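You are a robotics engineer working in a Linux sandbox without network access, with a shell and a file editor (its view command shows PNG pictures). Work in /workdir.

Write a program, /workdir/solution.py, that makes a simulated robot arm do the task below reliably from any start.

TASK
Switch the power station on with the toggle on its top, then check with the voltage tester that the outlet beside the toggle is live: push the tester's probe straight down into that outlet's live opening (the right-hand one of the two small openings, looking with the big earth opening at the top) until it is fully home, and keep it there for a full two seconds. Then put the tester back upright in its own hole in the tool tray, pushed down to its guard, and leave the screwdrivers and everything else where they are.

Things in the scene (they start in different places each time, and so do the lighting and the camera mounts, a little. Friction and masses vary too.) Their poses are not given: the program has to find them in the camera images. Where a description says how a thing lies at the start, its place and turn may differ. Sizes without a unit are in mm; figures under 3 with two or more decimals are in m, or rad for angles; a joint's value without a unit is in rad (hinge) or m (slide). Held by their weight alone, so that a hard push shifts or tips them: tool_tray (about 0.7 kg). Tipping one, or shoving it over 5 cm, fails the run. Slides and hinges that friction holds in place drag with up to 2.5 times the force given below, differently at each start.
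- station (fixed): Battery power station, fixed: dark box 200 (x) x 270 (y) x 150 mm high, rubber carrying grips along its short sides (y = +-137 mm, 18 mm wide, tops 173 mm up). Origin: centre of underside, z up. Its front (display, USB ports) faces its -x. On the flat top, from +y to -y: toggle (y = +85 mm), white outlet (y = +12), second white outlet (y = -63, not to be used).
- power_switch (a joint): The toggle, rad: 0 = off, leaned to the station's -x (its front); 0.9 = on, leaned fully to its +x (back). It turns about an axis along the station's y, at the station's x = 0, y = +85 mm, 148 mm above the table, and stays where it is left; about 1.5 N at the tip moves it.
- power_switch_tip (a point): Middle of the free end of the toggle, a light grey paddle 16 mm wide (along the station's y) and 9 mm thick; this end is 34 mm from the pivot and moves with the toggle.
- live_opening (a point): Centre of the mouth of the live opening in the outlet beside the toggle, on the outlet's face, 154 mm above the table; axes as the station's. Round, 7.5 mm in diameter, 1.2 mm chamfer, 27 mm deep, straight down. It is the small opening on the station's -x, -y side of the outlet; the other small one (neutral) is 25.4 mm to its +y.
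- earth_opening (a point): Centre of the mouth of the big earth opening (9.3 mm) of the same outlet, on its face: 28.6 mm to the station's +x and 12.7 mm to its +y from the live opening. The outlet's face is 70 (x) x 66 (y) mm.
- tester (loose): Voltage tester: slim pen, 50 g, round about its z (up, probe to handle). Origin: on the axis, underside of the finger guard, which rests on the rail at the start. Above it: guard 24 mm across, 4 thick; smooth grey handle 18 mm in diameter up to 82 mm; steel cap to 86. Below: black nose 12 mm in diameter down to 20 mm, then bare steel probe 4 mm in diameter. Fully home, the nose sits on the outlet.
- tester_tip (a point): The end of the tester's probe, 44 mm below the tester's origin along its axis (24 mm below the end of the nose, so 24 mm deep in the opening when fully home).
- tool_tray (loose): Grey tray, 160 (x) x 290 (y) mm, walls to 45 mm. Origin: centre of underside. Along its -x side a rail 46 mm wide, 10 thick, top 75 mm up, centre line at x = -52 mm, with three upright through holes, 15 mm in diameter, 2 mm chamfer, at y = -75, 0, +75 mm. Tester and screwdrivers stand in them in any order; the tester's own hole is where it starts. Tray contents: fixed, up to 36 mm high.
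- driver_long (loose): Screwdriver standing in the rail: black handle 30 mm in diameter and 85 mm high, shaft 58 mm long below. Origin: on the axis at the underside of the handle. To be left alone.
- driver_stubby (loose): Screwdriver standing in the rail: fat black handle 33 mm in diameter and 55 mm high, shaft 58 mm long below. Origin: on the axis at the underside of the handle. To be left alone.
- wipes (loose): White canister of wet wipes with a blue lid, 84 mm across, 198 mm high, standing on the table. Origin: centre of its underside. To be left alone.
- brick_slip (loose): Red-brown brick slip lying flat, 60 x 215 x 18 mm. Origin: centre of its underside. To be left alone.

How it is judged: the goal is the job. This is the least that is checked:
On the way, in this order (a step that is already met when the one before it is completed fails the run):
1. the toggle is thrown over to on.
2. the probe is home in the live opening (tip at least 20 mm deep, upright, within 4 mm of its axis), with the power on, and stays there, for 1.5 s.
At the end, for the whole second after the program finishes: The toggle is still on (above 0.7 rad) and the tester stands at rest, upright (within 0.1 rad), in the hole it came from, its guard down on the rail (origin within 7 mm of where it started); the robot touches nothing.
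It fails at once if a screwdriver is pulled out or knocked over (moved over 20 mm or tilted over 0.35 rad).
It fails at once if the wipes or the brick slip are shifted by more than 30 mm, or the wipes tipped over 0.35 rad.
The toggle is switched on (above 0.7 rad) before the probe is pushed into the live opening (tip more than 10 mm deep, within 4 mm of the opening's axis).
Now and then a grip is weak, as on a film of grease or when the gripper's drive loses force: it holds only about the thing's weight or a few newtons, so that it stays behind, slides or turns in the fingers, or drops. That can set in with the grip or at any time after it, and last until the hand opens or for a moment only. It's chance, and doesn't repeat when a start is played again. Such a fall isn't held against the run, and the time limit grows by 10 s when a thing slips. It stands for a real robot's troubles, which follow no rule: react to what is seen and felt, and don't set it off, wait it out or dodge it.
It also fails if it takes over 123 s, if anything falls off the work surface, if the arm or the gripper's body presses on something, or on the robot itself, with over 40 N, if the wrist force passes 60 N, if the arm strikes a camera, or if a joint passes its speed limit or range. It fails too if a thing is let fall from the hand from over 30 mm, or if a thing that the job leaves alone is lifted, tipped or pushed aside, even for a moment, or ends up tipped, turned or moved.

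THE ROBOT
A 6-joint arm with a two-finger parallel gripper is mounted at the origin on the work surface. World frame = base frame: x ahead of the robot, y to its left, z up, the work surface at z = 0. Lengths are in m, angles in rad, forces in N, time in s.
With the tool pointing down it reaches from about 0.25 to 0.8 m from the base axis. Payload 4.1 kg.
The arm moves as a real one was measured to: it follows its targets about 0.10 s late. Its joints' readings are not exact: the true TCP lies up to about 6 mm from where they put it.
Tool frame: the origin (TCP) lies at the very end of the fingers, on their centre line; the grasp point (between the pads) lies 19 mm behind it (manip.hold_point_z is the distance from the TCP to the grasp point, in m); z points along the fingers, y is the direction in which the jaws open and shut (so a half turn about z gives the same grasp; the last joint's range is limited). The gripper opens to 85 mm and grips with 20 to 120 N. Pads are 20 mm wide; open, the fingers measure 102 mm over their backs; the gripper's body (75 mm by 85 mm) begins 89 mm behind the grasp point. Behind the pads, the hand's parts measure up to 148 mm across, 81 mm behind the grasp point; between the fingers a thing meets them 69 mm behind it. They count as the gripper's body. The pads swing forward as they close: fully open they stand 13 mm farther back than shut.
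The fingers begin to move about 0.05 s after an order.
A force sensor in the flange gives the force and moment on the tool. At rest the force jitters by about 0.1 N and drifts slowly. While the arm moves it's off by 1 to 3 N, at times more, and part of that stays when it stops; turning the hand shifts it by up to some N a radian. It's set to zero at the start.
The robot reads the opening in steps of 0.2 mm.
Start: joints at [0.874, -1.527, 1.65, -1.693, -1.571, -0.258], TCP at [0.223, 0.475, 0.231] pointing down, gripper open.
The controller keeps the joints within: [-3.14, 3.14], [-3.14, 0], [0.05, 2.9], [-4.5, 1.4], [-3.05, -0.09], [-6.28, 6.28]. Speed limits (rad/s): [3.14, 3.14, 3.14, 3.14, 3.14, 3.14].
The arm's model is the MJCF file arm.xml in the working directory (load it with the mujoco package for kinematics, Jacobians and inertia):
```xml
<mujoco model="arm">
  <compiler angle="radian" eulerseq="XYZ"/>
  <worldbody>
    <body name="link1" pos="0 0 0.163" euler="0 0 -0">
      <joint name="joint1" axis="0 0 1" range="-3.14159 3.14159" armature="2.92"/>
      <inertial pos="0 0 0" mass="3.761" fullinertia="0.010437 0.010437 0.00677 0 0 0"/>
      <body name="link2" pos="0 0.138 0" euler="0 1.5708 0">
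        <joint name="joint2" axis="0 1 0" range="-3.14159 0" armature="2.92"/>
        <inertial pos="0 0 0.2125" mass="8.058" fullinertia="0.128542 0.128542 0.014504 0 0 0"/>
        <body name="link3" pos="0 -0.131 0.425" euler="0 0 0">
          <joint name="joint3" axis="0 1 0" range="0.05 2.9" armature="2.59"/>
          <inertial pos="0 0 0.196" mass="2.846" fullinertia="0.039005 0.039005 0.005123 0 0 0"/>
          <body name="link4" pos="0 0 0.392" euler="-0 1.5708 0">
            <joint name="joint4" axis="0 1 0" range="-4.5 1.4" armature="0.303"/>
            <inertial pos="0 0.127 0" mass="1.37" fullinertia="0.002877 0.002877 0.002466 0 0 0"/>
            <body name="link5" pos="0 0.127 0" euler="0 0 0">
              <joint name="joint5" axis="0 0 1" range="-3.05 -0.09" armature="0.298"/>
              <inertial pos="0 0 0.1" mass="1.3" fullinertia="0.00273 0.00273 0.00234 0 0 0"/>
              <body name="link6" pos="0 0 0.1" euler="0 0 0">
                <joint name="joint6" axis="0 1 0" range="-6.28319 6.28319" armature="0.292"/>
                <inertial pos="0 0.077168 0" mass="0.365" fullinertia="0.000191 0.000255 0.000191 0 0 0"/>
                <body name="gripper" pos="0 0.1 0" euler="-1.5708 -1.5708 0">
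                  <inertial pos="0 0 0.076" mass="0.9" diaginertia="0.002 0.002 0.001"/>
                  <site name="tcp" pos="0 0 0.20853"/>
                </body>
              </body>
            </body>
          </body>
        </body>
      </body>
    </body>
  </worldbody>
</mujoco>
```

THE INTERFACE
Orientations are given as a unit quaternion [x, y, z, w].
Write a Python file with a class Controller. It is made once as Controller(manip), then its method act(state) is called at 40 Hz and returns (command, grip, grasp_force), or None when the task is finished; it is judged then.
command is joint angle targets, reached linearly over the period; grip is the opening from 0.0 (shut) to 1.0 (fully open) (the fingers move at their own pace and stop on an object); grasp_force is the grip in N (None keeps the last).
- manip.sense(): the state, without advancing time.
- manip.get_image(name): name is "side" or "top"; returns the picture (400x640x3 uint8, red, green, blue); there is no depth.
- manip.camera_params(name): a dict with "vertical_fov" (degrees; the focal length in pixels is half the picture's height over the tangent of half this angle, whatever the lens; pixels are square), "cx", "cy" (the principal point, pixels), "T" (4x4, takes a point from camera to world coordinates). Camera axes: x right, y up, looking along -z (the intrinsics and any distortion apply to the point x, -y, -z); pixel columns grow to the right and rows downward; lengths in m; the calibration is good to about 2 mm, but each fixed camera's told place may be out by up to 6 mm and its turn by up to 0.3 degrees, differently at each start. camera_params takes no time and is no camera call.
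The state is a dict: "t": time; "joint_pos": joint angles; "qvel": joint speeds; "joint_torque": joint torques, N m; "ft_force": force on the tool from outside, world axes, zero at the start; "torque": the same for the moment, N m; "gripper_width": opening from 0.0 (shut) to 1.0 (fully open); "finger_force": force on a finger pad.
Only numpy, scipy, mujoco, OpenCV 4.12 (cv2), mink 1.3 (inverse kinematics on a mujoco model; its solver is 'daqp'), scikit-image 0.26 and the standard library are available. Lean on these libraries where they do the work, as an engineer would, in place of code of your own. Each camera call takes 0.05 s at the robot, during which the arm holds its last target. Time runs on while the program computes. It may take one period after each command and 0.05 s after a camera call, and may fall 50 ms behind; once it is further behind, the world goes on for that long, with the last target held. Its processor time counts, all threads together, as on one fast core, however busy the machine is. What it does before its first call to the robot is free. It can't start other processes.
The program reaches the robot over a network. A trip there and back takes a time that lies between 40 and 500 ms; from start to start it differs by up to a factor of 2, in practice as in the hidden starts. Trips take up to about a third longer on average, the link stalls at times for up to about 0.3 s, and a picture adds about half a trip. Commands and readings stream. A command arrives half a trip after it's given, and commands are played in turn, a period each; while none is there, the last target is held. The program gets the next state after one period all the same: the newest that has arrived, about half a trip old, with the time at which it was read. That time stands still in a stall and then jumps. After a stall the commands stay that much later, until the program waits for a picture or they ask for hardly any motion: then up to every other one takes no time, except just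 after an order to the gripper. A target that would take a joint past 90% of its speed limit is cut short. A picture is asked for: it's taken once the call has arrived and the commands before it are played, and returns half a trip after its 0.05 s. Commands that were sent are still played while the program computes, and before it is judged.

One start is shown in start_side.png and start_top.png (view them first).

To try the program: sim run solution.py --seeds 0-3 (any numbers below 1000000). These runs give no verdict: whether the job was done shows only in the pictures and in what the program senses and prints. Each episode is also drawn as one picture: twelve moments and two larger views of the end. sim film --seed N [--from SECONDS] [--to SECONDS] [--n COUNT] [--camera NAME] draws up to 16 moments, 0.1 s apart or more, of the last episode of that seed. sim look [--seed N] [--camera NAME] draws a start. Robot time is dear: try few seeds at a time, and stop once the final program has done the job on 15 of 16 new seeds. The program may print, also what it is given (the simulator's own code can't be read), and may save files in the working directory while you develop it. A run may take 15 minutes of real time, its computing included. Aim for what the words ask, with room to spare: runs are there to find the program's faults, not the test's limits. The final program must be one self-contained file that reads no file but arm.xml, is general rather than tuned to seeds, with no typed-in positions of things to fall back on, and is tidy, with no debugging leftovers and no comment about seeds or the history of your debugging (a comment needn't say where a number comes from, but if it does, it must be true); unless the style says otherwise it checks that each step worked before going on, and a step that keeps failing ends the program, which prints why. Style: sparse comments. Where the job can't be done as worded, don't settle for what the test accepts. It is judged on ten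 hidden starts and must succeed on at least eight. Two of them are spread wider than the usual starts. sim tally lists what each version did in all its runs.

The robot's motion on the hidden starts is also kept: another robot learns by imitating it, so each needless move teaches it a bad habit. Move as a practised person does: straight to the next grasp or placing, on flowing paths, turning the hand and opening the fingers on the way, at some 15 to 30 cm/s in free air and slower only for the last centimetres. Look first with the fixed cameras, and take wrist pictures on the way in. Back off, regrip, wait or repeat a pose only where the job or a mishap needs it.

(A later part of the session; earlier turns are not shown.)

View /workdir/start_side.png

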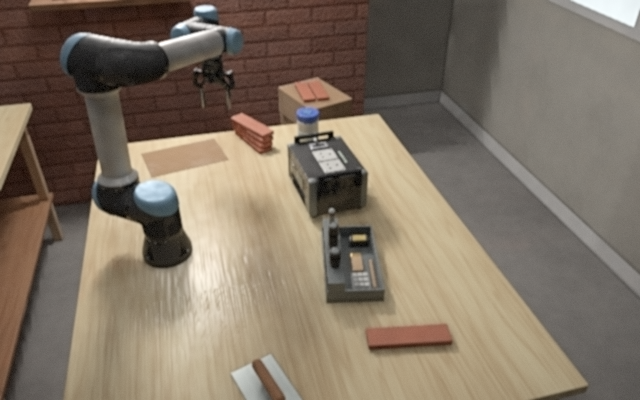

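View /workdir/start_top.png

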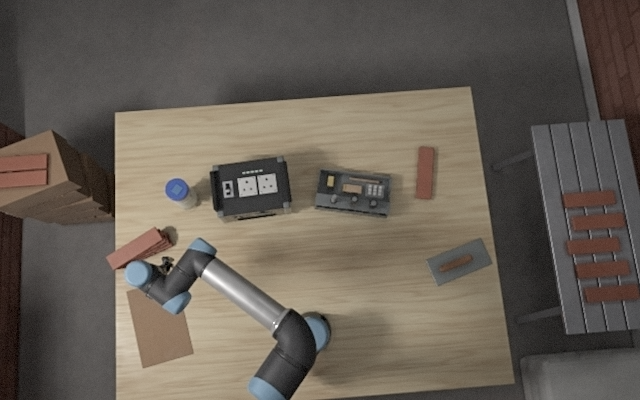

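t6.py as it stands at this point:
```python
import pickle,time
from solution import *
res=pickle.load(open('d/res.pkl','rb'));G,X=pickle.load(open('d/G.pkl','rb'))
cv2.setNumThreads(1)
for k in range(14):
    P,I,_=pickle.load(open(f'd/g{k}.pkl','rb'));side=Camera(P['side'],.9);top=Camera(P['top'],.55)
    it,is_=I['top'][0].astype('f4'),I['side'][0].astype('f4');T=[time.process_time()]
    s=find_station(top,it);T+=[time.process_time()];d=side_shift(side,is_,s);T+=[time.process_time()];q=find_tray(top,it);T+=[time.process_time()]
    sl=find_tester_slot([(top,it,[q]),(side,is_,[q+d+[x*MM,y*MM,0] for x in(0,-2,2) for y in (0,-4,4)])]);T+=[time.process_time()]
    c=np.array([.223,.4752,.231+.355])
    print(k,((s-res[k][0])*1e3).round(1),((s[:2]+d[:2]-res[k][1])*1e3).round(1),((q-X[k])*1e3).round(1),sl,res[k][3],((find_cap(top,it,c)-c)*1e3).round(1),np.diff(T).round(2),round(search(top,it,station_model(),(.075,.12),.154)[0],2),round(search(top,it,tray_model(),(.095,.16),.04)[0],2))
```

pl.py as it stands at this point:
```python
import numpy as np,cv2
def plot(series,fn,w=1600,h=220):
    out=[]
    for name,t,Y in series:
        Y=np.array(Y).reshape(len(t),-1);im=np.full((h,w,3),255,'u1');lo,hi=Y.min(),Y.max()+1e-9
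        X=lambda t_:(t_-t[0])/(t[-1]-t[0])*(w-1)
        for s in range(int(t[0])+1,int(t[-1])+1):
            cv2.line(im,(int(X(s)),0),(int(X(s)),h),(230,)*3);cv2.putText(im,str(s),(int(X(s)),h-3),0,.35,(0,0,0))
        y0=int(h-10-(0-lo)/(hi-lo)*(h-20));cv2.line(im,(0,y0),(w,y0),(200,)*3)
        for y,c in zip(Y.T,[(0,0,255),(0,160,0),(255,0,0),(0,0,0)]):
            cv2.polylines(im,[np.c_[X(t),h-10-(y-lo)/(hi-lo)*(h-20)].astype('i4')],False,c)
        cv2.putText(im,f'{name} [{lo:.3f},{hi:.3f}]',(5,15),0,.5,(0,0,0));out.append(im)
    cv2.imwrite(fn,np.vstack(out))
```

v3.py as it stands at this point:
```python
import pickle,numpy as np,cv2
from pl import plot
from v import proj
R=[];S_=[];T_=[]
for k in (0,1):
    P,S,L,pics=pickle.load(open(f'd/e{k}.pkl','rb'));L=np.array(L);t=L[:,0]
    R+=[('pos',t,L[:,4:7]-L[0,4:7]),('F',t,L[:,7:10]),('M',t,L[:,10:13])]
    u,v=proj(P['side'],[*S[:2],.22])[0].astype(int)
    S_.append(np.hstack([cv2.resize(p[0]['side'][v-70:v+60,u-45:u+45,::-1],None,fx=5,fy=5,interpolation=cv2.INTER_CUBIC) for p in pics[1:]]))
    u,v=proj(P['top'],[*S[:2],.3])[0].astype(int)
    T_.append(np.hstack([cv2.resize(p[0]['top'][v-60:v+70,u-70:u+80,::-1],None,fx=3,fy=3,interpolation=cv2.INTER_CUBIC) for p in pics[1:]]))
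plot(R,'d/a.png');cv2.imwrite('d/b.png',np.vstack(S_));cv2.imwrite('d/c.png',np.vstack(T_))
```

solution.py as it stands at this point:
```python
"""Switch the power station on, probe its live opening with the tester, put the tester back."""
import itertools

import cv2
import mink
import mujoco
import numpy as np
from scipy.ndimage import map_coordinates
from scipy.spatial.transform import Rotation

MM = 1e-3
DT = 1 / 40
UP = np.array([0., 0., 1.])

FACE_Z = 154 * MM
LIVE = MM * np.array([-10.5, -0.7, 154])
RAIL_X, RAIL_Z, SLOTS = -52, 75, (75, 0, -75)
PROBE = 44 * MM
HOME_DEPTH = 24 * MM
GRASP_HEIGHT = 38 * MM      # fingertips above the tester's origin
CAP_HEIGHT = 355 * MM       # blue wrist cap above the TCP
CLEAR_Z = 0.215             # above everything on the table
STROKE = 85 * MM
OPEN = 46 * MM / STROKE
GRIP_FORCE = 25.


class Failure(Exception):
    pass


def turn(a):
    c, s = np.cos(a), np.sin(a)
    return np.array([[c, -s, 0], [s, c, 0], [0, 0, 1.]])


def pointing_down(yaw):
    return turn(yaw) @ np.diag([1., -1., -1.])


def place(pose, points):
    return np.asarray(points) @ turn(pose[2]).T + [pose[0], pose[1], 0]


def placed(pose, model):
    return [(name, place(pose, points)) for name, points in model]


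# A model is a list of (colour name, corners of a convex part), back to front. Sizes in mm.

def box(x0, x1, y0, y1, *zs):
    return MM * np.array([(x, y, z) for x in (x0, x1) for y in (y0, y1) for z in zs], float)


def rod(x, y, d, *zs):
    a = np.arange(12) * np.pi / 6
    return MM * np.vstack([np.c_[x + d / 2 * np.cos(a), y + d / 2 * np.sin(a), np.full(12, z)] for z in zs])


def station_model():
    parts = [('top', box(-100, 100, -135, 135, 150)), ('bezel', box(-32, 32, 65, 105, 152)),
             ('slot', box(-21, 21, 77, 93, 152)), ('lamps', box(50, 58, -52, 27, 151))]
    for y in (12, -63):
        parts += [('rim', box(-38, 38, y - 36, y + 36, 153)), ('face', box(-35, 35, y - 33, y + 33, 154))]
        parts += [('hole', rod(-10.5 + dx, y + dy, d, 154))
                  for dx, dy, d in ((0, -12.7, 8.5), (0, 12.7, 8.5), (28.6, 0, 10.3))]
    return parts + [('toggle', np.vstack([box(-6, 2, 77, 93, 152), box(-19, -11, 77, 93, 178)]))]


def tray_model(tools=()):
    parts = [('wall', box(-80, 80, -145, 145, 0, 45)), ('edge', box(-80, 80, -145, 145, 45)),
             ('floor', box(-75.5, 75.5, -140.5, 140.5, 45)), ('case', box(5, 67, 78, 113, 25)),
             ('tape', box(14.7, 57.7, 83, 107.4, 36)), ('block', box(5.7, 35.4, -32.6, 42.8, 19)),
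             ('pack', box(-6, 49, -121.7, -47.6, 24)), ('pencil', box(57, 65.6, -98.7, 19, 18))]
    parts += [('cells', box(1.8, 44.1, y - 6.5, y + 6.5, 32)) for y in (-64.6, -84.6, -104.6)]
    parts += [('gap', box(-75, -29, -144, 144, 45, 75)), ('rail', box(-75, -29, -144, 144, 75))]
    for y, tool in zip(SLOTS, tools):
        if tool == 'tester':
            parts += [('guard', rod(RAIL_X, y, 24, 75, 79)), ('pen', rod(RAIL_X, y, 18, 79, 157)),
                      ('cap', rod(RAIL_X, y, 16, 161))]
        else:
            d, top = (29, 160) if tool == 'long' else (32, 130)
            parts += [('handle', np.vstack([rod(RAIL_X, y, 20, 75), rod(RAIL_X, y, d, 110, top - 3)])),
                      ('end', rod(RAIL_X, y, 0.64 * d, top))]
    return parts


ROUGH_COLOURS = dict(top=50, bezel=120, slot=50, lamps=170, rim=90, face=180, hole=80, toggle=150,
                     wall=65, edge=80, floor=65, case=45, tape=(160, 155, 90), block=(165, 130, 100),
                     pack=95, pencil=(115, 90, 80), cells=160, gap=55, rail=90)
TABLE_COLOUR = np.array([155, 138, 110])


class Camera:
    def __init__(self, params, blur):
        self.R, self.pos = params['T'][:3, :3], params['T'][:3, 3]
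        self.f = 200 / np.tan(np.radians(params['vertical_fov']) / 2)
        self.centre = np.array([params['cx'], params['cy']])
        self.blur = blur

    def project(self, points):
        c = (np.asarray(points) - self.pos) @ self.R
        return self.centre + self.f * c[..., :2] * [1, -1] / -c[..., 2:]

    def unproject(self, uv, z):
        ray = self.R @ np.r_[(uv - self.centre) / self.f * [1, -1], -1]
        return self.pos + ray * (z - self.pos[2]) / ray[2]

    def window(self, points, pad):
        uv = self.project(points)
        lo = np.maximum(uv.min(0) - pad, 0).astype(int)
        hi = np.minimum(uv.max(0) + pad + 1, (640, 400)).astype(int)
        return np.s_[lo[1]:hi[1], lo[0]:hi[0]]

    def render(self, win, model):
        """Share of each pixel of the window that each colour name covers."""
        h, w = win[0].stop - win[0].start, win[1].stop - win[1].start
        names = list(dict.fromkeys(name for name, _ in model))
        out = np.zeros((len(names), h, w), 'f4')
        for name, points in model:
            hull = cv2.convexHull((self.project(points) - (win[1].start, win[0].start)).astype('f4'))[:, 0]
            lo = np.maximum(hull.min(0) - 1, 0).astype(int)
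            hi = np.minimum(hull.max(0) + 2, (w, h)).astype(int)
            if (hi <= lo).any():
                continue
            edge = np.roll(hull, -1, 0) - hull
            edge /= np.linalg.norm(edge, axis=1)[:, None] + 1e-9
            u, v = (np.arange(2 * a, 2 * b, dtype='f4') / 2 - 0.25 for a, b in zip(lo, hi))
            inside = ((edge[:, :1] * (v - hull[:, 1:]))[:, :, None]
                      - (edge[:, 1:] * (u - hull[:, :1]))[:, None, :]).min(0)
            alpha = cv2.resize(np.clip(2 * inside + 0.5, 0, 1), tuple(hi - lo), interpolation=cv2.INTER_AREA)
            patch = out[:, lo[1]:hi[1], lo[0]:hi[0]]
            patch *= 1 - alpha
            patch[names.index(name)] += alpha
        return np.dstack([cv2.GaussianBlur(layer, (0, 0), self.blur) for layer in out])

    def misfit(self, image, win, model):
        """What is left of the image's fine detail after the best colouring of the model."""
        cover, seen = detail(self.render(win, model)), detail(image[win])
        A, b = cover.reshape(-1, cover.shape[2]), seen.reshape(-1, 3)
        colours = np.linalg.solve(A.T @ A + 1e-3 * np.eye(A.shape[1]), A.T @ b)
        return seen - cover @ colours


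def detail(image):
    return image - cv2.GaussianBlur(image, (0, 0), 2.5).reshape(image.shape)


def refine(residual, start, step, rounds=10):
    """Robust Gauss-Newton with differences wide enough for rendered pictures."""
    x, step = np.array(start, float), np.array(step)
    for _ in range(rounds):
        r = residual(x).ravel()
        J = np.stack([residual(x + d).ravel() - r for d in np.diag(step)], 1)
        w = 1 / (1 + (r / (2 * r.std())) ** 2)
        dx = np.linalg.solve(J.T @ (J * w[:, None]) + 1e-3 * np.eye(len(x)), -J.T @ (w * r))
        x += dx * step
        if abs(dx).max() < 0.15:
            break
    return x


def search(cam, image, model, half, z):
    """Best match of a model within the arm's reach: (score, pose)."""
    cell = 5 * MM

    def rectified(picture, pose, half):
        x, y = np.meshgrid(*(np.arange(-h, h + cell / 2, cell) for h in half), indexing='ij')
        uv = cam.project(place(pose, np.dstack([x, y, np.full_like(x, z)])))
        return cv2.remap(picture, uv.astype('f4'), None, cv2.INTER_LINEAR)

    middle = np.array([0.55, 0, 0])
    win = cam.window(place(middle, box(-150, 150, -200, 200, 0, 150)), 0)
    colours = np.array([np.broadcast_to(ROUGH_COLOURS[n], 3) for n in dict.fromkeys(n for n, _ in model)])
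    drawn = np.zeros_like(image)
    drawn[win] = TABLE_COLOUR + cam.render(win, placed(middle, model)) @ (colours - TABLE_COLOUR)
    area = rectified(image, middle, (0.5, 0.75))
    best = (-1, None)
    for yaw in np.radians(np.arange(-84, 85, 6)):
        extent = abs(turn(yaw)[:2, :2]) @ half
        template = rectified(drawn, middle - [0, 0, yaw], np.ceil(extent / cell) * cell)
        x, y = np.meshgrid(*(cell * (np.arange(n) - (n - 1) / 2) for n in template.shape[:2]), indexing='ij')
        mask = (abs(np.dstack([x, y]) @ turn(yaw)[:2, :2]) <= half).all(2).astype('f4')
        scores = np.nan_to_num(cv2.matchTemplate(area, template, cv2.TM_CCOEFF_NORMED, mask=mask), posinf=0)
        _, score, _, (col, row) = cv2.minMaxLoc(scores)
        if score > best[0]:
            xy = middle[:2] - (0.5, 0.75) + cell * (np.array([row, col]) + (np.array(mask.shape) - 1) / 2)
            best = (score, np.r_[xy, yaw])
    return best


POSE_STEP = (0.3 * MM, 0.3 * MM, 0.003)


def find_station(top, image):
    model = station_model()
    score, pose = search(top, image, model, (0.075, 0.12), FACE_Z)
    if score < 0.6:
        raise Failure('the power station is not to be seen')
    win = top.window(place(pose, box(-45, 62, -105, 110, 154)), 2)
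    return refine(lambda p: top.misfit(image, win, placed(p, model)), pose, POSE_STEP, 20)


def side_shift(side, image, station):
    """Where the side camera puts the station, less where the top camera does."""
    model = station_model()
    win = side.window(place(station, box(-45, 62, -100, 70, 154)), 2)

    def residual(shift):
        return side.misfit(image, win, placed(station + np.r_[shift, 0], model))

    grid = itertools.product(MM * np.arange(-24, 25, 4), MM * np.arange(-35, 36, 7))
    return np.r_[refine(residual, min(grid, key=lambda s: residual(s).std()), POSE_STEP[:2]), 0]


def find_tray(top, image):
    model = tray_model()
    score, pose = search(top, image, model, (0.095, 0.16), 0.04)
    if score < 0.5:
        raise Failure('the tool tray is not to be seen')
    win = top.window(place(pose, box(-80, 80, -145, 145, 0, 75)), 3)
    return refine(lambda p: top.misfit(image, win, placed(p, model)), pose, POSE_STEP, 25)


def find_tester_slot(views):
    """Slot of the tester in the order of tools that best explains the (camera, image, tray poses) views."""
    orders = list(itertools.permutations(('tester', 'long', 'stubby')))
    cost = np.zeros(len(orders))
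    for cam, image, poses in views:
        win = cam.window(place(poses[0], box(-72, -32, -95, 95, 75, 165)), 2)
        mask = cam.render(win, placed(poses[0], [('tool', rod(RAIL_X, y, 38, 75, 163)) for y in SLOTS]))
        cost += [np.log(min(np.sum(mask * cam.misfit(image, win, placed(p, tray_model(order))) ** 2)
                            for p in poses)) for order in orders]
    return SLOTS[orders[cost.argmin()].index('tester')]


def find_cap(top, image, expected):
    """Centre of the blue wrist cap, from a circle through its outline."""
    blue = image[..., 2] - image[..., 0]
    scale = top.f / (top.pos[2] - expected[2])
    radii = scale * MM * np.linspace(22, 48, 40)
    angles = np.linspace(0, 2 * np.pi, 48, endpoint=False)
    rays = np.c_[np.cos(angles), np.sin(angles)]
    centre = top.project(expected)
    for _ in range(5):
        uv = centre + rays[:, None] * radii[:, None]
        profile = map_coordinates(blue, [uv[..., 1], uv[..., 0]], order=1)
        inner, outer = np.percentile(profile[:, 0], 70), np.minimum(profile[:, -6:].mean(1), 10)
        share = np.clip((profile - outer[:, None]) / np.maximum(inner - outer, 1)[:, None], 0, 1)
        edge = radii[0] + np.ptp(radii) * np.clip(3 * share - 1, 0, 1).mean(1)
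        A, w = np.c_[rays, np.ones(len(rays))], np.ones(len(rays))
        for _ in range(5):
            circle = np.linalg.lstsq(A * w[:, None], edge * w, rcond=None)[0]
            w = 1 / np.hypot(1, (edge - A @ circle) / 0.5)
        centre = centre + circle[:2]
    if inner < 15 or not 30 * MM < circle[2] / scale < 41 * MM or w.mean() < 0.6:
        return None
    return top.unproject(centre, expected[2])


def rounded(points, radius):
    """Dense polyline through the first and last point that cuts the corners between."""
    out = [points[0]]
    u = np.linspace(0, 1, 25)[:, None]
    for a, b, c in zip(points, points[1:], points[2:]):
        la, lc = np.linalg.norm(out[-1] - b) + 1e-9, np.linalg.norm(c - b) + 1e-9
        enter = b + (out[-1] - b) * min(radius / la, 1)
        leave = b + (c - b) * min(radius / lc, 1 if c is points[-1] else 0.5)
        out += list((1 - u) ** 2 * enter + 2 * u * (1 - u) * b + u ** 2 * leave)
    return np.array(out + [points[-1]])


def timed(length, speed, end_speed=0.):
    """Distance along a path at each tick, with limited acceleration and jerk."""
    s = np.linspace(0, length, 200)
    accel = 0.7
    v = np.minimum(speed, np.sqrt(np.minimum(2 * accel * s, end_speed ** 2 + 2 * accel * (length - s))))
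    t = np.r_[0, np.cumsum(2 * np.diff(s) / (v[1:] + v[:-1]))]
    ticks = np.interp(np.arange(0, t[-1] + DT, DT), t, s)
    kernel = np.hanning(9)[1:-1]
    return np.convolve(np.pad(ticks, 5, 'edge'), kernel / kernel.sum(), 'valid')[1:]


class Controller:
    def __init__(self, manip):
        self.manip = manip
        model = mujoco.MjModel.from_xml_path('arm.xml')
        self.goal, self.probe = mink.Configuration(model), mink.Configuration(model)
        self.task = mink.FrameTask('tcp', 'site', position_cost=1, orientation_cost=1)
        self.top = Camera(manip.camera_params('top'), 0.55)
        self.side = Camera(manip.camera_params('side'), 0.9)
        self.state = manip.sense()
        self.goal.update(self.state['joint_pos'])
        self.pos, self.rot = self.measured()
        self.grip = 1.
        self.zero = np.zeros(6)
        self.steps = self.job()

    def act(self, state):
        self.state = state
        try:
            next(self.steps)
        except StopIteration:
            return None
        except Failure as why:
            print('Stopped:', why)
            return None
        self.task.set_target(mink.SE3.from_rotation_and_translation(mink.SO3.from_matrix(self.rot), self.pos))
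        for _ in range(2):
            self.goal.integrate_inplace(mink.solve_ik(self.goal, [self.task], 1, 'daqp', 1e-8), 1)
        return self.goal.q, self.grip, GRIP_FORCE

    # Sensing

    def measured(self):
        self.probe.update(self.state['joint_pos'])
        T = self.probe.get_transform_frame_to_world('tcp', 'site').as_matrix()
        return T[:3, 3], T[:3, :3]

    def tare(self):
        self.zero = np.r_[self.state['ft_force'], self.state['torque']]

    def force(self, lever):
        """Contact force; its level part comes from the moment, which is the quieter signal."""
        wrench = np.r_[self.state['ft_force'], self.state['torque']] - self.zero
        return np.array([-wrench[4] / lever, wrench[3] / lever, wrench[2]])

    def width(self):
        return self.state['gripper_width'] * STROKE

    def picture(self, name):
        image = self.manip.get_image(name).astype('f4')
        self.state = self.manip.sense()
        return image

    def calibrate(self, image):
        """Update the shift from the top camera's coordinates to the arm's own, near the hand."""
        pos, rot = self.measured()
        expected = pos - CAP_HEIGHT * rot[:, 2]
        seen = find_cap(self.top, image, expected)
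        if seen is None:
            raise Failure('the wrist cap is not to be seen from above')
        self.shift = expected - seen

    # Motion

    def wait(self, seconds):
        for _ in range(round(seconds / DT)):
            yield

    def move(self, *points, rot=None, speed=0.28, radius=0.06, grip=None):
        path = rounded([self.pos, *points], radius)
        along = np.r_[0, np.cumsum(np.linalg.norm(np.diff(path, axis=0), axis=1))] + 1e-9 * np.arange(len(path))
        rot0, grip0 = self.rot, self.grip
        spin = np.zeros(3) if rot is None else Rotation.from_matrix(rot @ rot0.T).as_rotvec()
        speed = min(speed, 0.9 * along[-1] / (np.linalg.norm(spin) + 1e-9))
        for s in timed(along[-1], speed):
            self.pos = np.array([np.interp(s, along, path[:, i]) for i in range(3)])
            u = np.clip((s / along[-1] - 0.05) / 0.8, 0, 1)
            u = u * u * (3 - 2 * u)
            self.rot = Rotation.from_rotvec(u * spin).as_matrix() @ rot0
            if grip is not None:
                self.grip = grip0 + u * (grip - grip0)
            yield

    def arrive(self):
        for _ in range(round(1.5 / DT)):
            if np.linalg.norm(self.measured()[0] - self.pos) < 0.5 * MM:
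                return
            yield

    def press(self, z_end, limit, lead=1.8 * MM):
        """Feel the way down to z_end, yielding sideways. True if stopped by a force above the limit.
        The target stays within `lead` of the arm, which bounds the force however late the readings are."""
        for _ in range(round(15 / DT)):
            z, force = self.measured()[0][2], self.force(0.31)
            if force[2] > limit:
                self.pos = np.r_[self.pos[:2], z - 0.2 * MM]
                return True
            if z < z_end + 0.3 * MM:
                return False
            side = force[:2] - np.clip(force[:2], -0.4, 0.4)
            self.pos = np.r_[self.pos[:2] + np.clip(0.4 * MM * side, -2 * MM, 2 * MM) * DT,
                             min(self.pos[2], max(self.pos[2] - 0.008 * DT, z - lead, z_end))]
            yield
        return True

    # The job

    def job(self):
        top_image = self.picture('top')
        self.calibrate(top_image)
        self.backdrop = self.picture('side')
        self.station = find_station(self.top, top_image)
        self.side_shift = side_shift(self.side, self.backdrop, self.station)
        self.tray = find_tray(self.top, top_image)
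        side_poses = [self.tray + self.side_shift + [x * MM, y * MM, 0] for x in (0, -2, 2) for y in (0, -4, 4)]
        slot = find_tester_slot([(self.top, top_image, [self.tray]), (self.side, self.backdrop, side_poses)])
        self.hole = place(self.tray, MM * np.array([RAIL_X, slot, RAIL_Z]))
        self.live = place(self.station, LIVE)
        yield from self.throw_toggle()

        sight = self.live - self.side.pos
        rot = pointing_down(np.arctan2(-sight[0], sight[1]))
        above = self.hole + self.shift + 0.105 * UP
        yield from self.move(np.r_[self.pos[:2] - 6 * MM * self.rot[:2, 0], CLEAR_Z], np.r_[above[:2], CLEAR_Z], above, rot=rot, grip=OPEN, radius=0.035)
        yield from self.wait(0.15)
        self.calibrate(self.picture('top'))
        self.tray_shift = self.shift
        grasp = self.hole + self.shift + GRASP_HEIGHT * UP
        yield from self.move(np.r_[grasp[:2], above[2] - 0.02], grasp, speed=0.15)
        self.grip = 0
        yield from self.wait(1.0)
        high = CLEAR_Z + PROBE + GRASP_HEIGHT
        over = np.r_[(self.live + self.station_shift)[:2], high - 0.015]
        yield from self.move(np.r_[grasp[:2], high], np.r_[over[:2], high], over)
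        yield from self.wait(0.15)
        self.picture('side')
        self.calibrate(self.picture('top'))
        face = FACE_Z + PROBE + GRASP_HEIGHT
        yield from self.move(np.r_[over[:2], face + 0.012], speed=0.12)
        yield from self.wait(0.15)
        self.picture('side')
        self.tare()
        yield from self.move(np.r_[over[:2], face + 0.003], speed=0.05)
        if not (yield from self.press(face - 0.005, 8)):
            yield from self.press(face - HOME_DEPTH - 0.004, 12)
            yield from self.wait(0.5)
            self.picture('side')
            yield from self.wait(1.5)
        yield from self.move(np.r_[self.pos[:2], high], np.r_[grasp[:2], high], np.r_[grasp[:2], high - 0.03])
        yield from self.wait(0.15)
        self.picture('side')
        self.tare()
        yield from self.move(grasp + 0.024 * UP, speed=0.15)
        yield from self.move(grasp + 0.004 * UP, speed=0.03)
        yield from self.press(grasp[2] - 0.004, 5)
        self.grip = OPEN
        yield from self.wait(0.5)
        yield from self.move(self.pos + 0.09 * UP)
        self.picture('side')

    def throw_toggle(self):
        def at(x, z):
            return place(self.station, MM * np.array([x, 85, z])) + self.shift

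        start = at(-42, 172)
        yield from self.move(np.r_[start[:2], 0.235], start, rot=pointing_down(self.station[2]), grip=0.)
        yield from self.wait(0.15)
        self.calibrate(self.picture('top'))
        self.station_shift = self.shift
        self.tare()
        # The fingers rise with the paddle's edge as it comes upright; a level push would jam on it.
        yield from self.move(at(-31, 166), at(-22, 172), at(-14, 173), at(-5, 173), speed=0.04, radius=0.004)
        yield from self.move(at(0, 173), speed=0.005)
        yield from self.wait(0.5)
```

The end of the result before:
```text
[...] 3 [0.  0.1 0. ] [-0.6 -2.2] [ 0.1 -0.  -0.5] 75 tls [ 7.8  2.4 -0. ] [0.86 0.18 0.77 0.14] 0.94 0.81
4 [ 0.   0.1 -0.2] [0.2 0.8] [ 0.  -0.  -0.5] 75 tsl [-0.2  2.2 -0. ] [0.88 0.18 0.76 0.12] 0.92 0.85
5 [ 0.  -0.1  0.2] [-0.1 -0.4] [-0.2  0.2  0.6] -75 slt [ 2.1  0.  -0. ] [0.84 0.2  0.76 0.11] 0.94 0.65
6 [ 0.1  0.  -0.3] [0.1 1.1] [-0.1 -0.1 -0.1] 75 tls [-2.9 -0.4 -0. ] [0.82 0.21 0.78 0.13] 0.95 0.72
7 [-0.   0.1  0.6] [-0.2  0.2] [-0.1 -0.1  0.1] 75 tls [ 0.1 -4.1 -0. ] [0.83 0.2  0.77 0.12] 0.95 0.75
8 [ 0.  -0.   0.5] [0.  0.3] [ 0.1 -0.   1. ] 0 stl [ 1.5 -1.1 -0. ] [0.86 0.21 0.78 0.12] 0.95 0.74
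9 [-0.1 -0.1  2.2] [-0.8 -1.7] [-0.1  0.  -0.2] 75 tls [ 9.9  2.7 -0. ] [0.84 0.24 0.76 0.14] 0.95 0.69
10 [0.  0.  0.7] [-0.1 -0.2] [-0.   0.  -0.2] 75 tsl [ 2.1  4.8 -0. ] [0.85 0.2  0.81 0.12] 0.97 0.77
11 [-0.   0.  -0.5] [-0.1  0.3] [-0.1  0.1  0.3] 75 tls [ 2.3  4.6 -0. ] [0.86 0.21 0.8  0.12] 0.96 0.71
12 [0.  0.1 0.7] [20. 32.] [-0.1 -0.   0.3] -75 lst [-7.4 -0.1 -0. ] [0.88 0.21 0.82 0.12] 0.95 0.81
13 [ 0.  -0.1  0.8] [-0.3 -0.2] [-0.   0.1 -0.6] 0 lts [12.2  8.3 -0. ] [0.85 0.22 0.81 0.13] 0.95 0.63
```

```bash
cd /workdir; python - <<'E'
s=open('solution.py').read()
a=s.index("    area = rectified(image");b=s.index("POSE_STEP =")
s=s[:a]+'''    template = rectified(drawn, middle, half)
    best = (-1, None)
    for yaw in np.radians(np.arange(-84, 85, 6)):
        pose = middle + [0, 0, yaw]
        extent = np.ceil(abs(turn(yaw)[:2, :2]) @ (0.4, 0.65) / cell) * cell
        scores = cv2.matchTemplate(rectified(image, pose, extent), template, cv2.TM_CCOEFF_NORMED)
        _, score, _, (col, row) = cv2.minMaxLoc(scores)
        if score > best[0]:
            best = (score, place(pose, np.r_[cell * np.array([row, col]) + half - extent, 0]) + [0, 0, yaw])
    return best


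'''+s[b:]
a=s.index("    win = side.window(place(station");b=s.index("def find_tray")
s=s[:a]+'''    faces = place(station, box(-44, 44, -104, 54, 154))
    win = side.window(faces, 0)
    cover = detail(side.render(win, placed(station, model)))
    basis = np.linalg.qr(cover.reshape(-1, cover.shape[2]))[0]

    def explained(uv):
        seen = detail(np.roll(image[..., 1], (-uv[1], -uv[0]), (0, 1))[win]).ravel()
        return np.linalg.norm(seen @ basis) / np.linalg.norm(seen)

    uv = max(itertools.product(range(-7, 8), repeat=2), key=explained)
    shift = side.unproject(side.project(faces[0]) + uv, FACE_Z) - faces[0]
    win = side.window(faces + shift, 1)
    shift = refine(lambda s: side.misfit(image, win, placed(station + np.r_[s, 0], model)), shift[:2], POSE_STEP[:2])
    return np.r_[shift, 0]


'''+s[b:]
s=s.replace("cv2.INTER_LINEAR)","cv2.INTER_LINEAR, borderMode=cv2.BORDER_REPLICATE)")
open('solution.py','w').write(s)
E
OMP_NUM_THREADS=1 python t6.py
cat > t7.py <<'E'
import pickle,mujoco
from solution import *
m=mujoco.MjModel.from_xml_path('arm.xml');d=mujoco.MjData(m)
def fk(q):
    d.qpos[:]=q;mujoco.mj_kinematics(m,d);return d.site_xpos[0].copy()
R=[]
for k in(0,1):
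    P,S,L,pics=pickle.load(open(f'd/e{k}.pkl','rb'));top=Camera(P['top'],.55);V=[];W=[]
    for I,st in pics:
        c=fk(st['joint_pos'])+[0,0,.355];im=I['top'].astype('f4');p=find_cap(top,im,c);print(((p-c)*1e3).round(1))
        uv=top.project(p);u,v=uv.astype(int);cr=im[v-18:v+18,u-18:u+18]
        for X,x in((V,cr[:,:,::-1]*1.3),(W,np.dstack([128+2*(cr[...,2]-cr[...,0])]*3))):
            x=cv2.resize(x.clip(0,255).astype('u1'),None,fx=10,fy=10,interpolation=cv2.INTER_NEAREST)
            cv2.circle(x,tuple(((uv-(u-18,v-18)+.5)*10).astype(int).tolist()),int(10*.038*top.f/(top.pos[2]-c[2])),(0,0,255));X.append(x)
    R+=[np.hstack(V),np.hstack(W)]
cv2.imwrite('d/a.png',np.vstack(R))
E
python t7.py
```

View /workdir/d/a.png

```text
0 [0.1 0.1 0.2] [0.2 1.9] [-0.   0.  -0.2] 75 tsl [ 6.4  3.6 -0. ] [0.57 0.05 0.47 0.13] 0.96 0.74
1 [-0.  -0.   1.2] [-0.2  0.5] [-0.   0.  -0.2] 0 lts [-5.8  8.2 -0. ] [0.56 0.05 0.47 0.11] 0.95 0.71
2 [ 0.  -0.1 -0. ] [-0.   0.3] [-0.2  0.   1.5] 0 stl [ 1.8 -3.9 -0. ] [0.5  0.05 0.46 0.11] 0.95 0.68
3 [-0.   0.1 -0. ] [ 0.1 -1.1] [ 0.  -0.  -0.4] 75 tls [ 7.8  2.4 -0. ] [0.56 0.04 0.49 0.11] 0.96 0.81
4 [ 0.   0.1 -0.4] [0.  0.6] [ 0.   0.  -0.6] 75 tsl [-0.2  2.2 -0. ] [0.52 0.04 0.44 0.12] 0.94 0.85
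5 [ 0.1 -0.1  0. ] [-0.1 -0.7] [-0.2  0.2  0.7] -75 slt [ 2.1  0.  -0. ] [0.51 0.05 0.42 0.11] 0.95 0.63
6 [ 0.1  0.  -0.2] [0.1 1.9] [-0.1 -0.  -0.3] 75 tls [-2.9 -0.4 -0. ] [0.55 0.05 0.48 0.12] 0.93 0.73
7 [-0.   0.1  0.7] [-0.2  0.9] [-0.1 -0.1 -0.1] 75 tls [ 0.1 -4.1 -0. ] [0.56 0.04 0.45 0.13] 0.93 0.73
8 [-0.  -0.   0.4] [0.1 0.1] [ 0.1 -0.   1. ] 0 stl [ 1.5 -1.1 -0. ] [0.58 0.05 0.5  0.13] 0.94 0.74
9 [-0.1 -0.1  2.1] [-0.8 -2.1] [-0.1 -0.  -0.2] 75 tls [ 9.9  2.7 -0. ] [0.52 0.05 0.43 0.15] 0.93 0.69
10 [0.1 0.1 0.7] [-0.1  0.7] [-0.   0.  -0.2] 75 tsl [ 2.1  4.8 -0. ] [0.54 0.05 0.51 0.12] 0.96 0.78
11 [-0.  -0.  -0.1] [-0.2  0.2] [-0.1  0.1  0.3] 75 tls [ 2.3  4.6 -0. ] [0.53 0.04 0.44 0.12] 0.96 0.71
12 [0.  0.1 0.7] [-1.  -1.3] [-0.1 -0.   0.2] -75 lst [-7.4 -0.1 -0. ] [0.48 0.05 0.42 0.12] 0.94 0.82
13 [ 0.  -0.1  0.7] [-0.4 -0.8] [ 0.1  0.1 -0.8] 0 lts [12.2  8.3 -0. ] [0.55 0.05 0.46 0.12] 0.94 0.62
[6.3 3.3 0. ]
[4.  1.7 0. ]
[3.5 1.3 0. ]
[3.6 1.2 0. ]
[3.3 1.5 0. ]
[-5.9  8.  -0. ]
[-4.6 10.3  0. ]
[-6.5 10.1  0. ]
[-6.9  9.3  0. ]
[-8.2  9.8  0. ]
```

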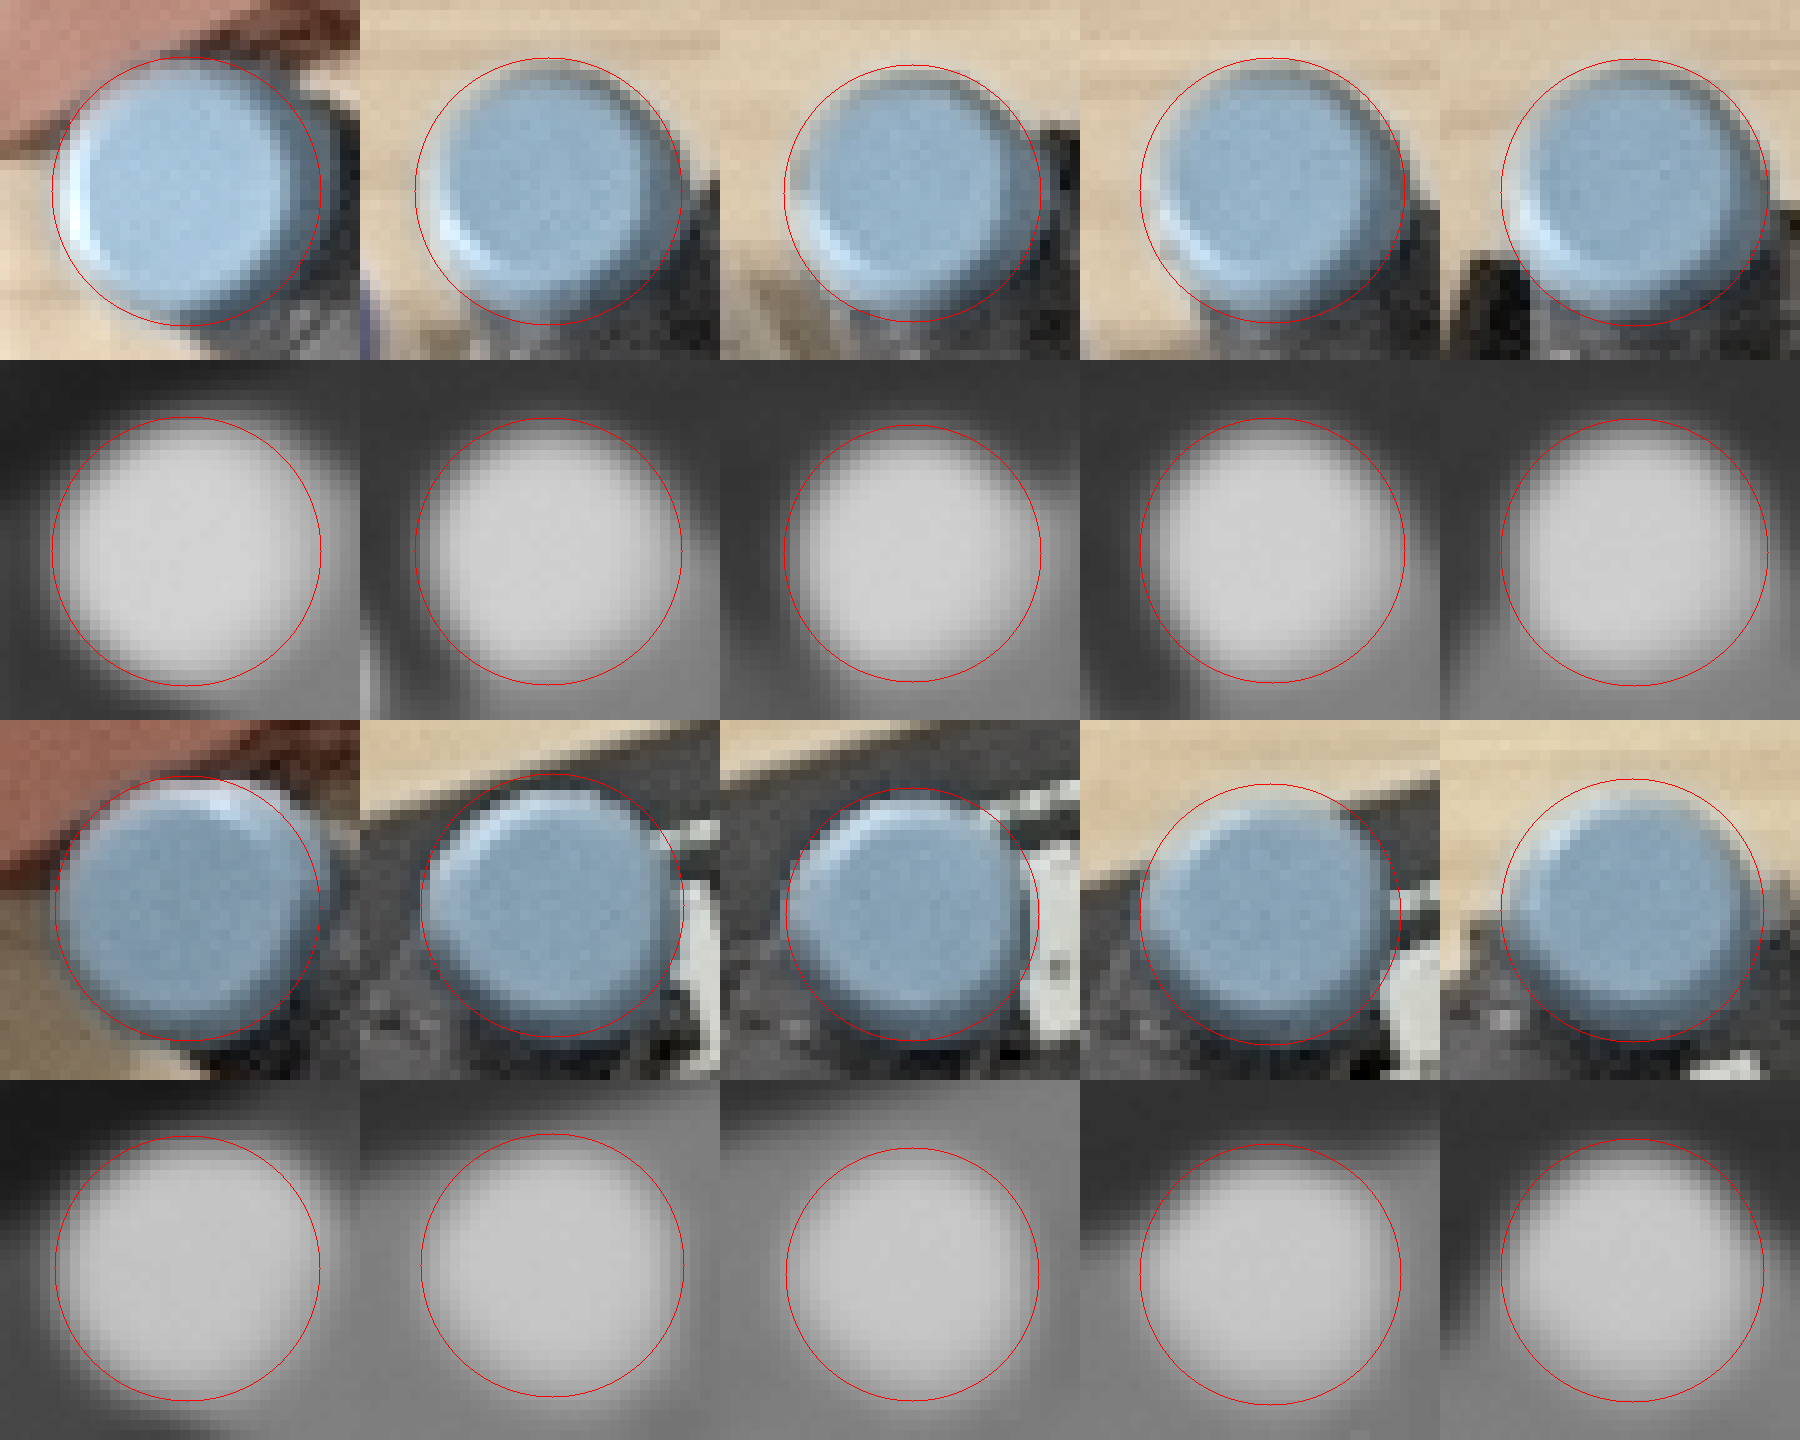

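```bash
cd /workdir; cat > v4.py <<'E'
import pickle,sys
from solution import *
from pl import plot
R=[];S=[]
for key in sys.argv[1:]:
    D=pickle.load(open(f'd/r{key}.pkl','rb'));L=D['log'];t=L[:,0];side=Camera(D['P']['side'],.9)
    R+=[('z',t,L[:,[3,6]]),('F',t,L[:,7:10]),('M/.3',t,L[:,10:13]/.3),('w,ff',t,L[:,13:15])]
    V=[]
    for n,im,st,pos,meas in D['pics'][2:]:
        if n=='side':
            u,v=side.project(pos+D['v']['side_shift']-D['v']['station_shift']).astype(int);V.append(cv2.resize(im[v-25:v+45,u-22:u+22,::-1],None,fx=8,fy=8,interpolation=cv2.INTER_CUBIC))
    S.append(np.hstack((V+[np.zeros((560,352,3),'u1')]*5)[:5]))
plot(R,'d/a.png',h=170);cv2.imwrite('d/b.png',np.vstack(S))
E
cat > go.sh <<'E'
cat solution.py dev.py $2 > try.py; sim run try.py --seeds $1 | tee d/out.txt; python v4.py $(grep -oP 'log \K\d+' d/out.txt | head -4)
E
bash go.sh 0-1
```

View /workdir/d/a.png

View /workdir/d/b.png

```text
seed 0: ran (37.45 s, 1.16 s of it while the program computed)
  peaks (forces smoothed over 0.04 s; joint_speed as a share of its limit): {'wrist_N': 48.92, 'joint_speed': 0.39}
  printed:
    shift 0.33 [-6.4 -3.3  0. ] [0. 0. 0.]
    shift 4.78 [-3.5 -1.5  0. ] [0. 0. 0.]
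    shift 10.46 [-2.2 -2.4  0. ] [-0. -0. -0.]
    shift 15.74 [-3.6 -1.   0. ] [-0.   0.  -0.1]
    log 806928
seed 1: ran (41.79 s, 1.18 s of it while the program computed)
  peaks (forces smoothed over 0.04 s; joint_speed as a share of its limit): {'wrist_N': 35.99, 'joint_speed': 0.36}
  printed:
    shift 0.38 [ 5.9 -8.   0. ] [ 0. -0.  0.]
    shift 5.79 [  5.  -10.6   0. ] [0. 0. 0.]
    shift 11.62 [ 7.9 -7.7  0. ] [-0. -0. -0.]
    shift 17.77 [ 7.6 -9.7  0. ] [-0.   0.  -0.1]
    log 622979
seed 0 drawn, picture: /workdir/pics/film_18_0.png
seed 1 drawn, picture: /workdir/pics/film_18_1.png
2 run
```

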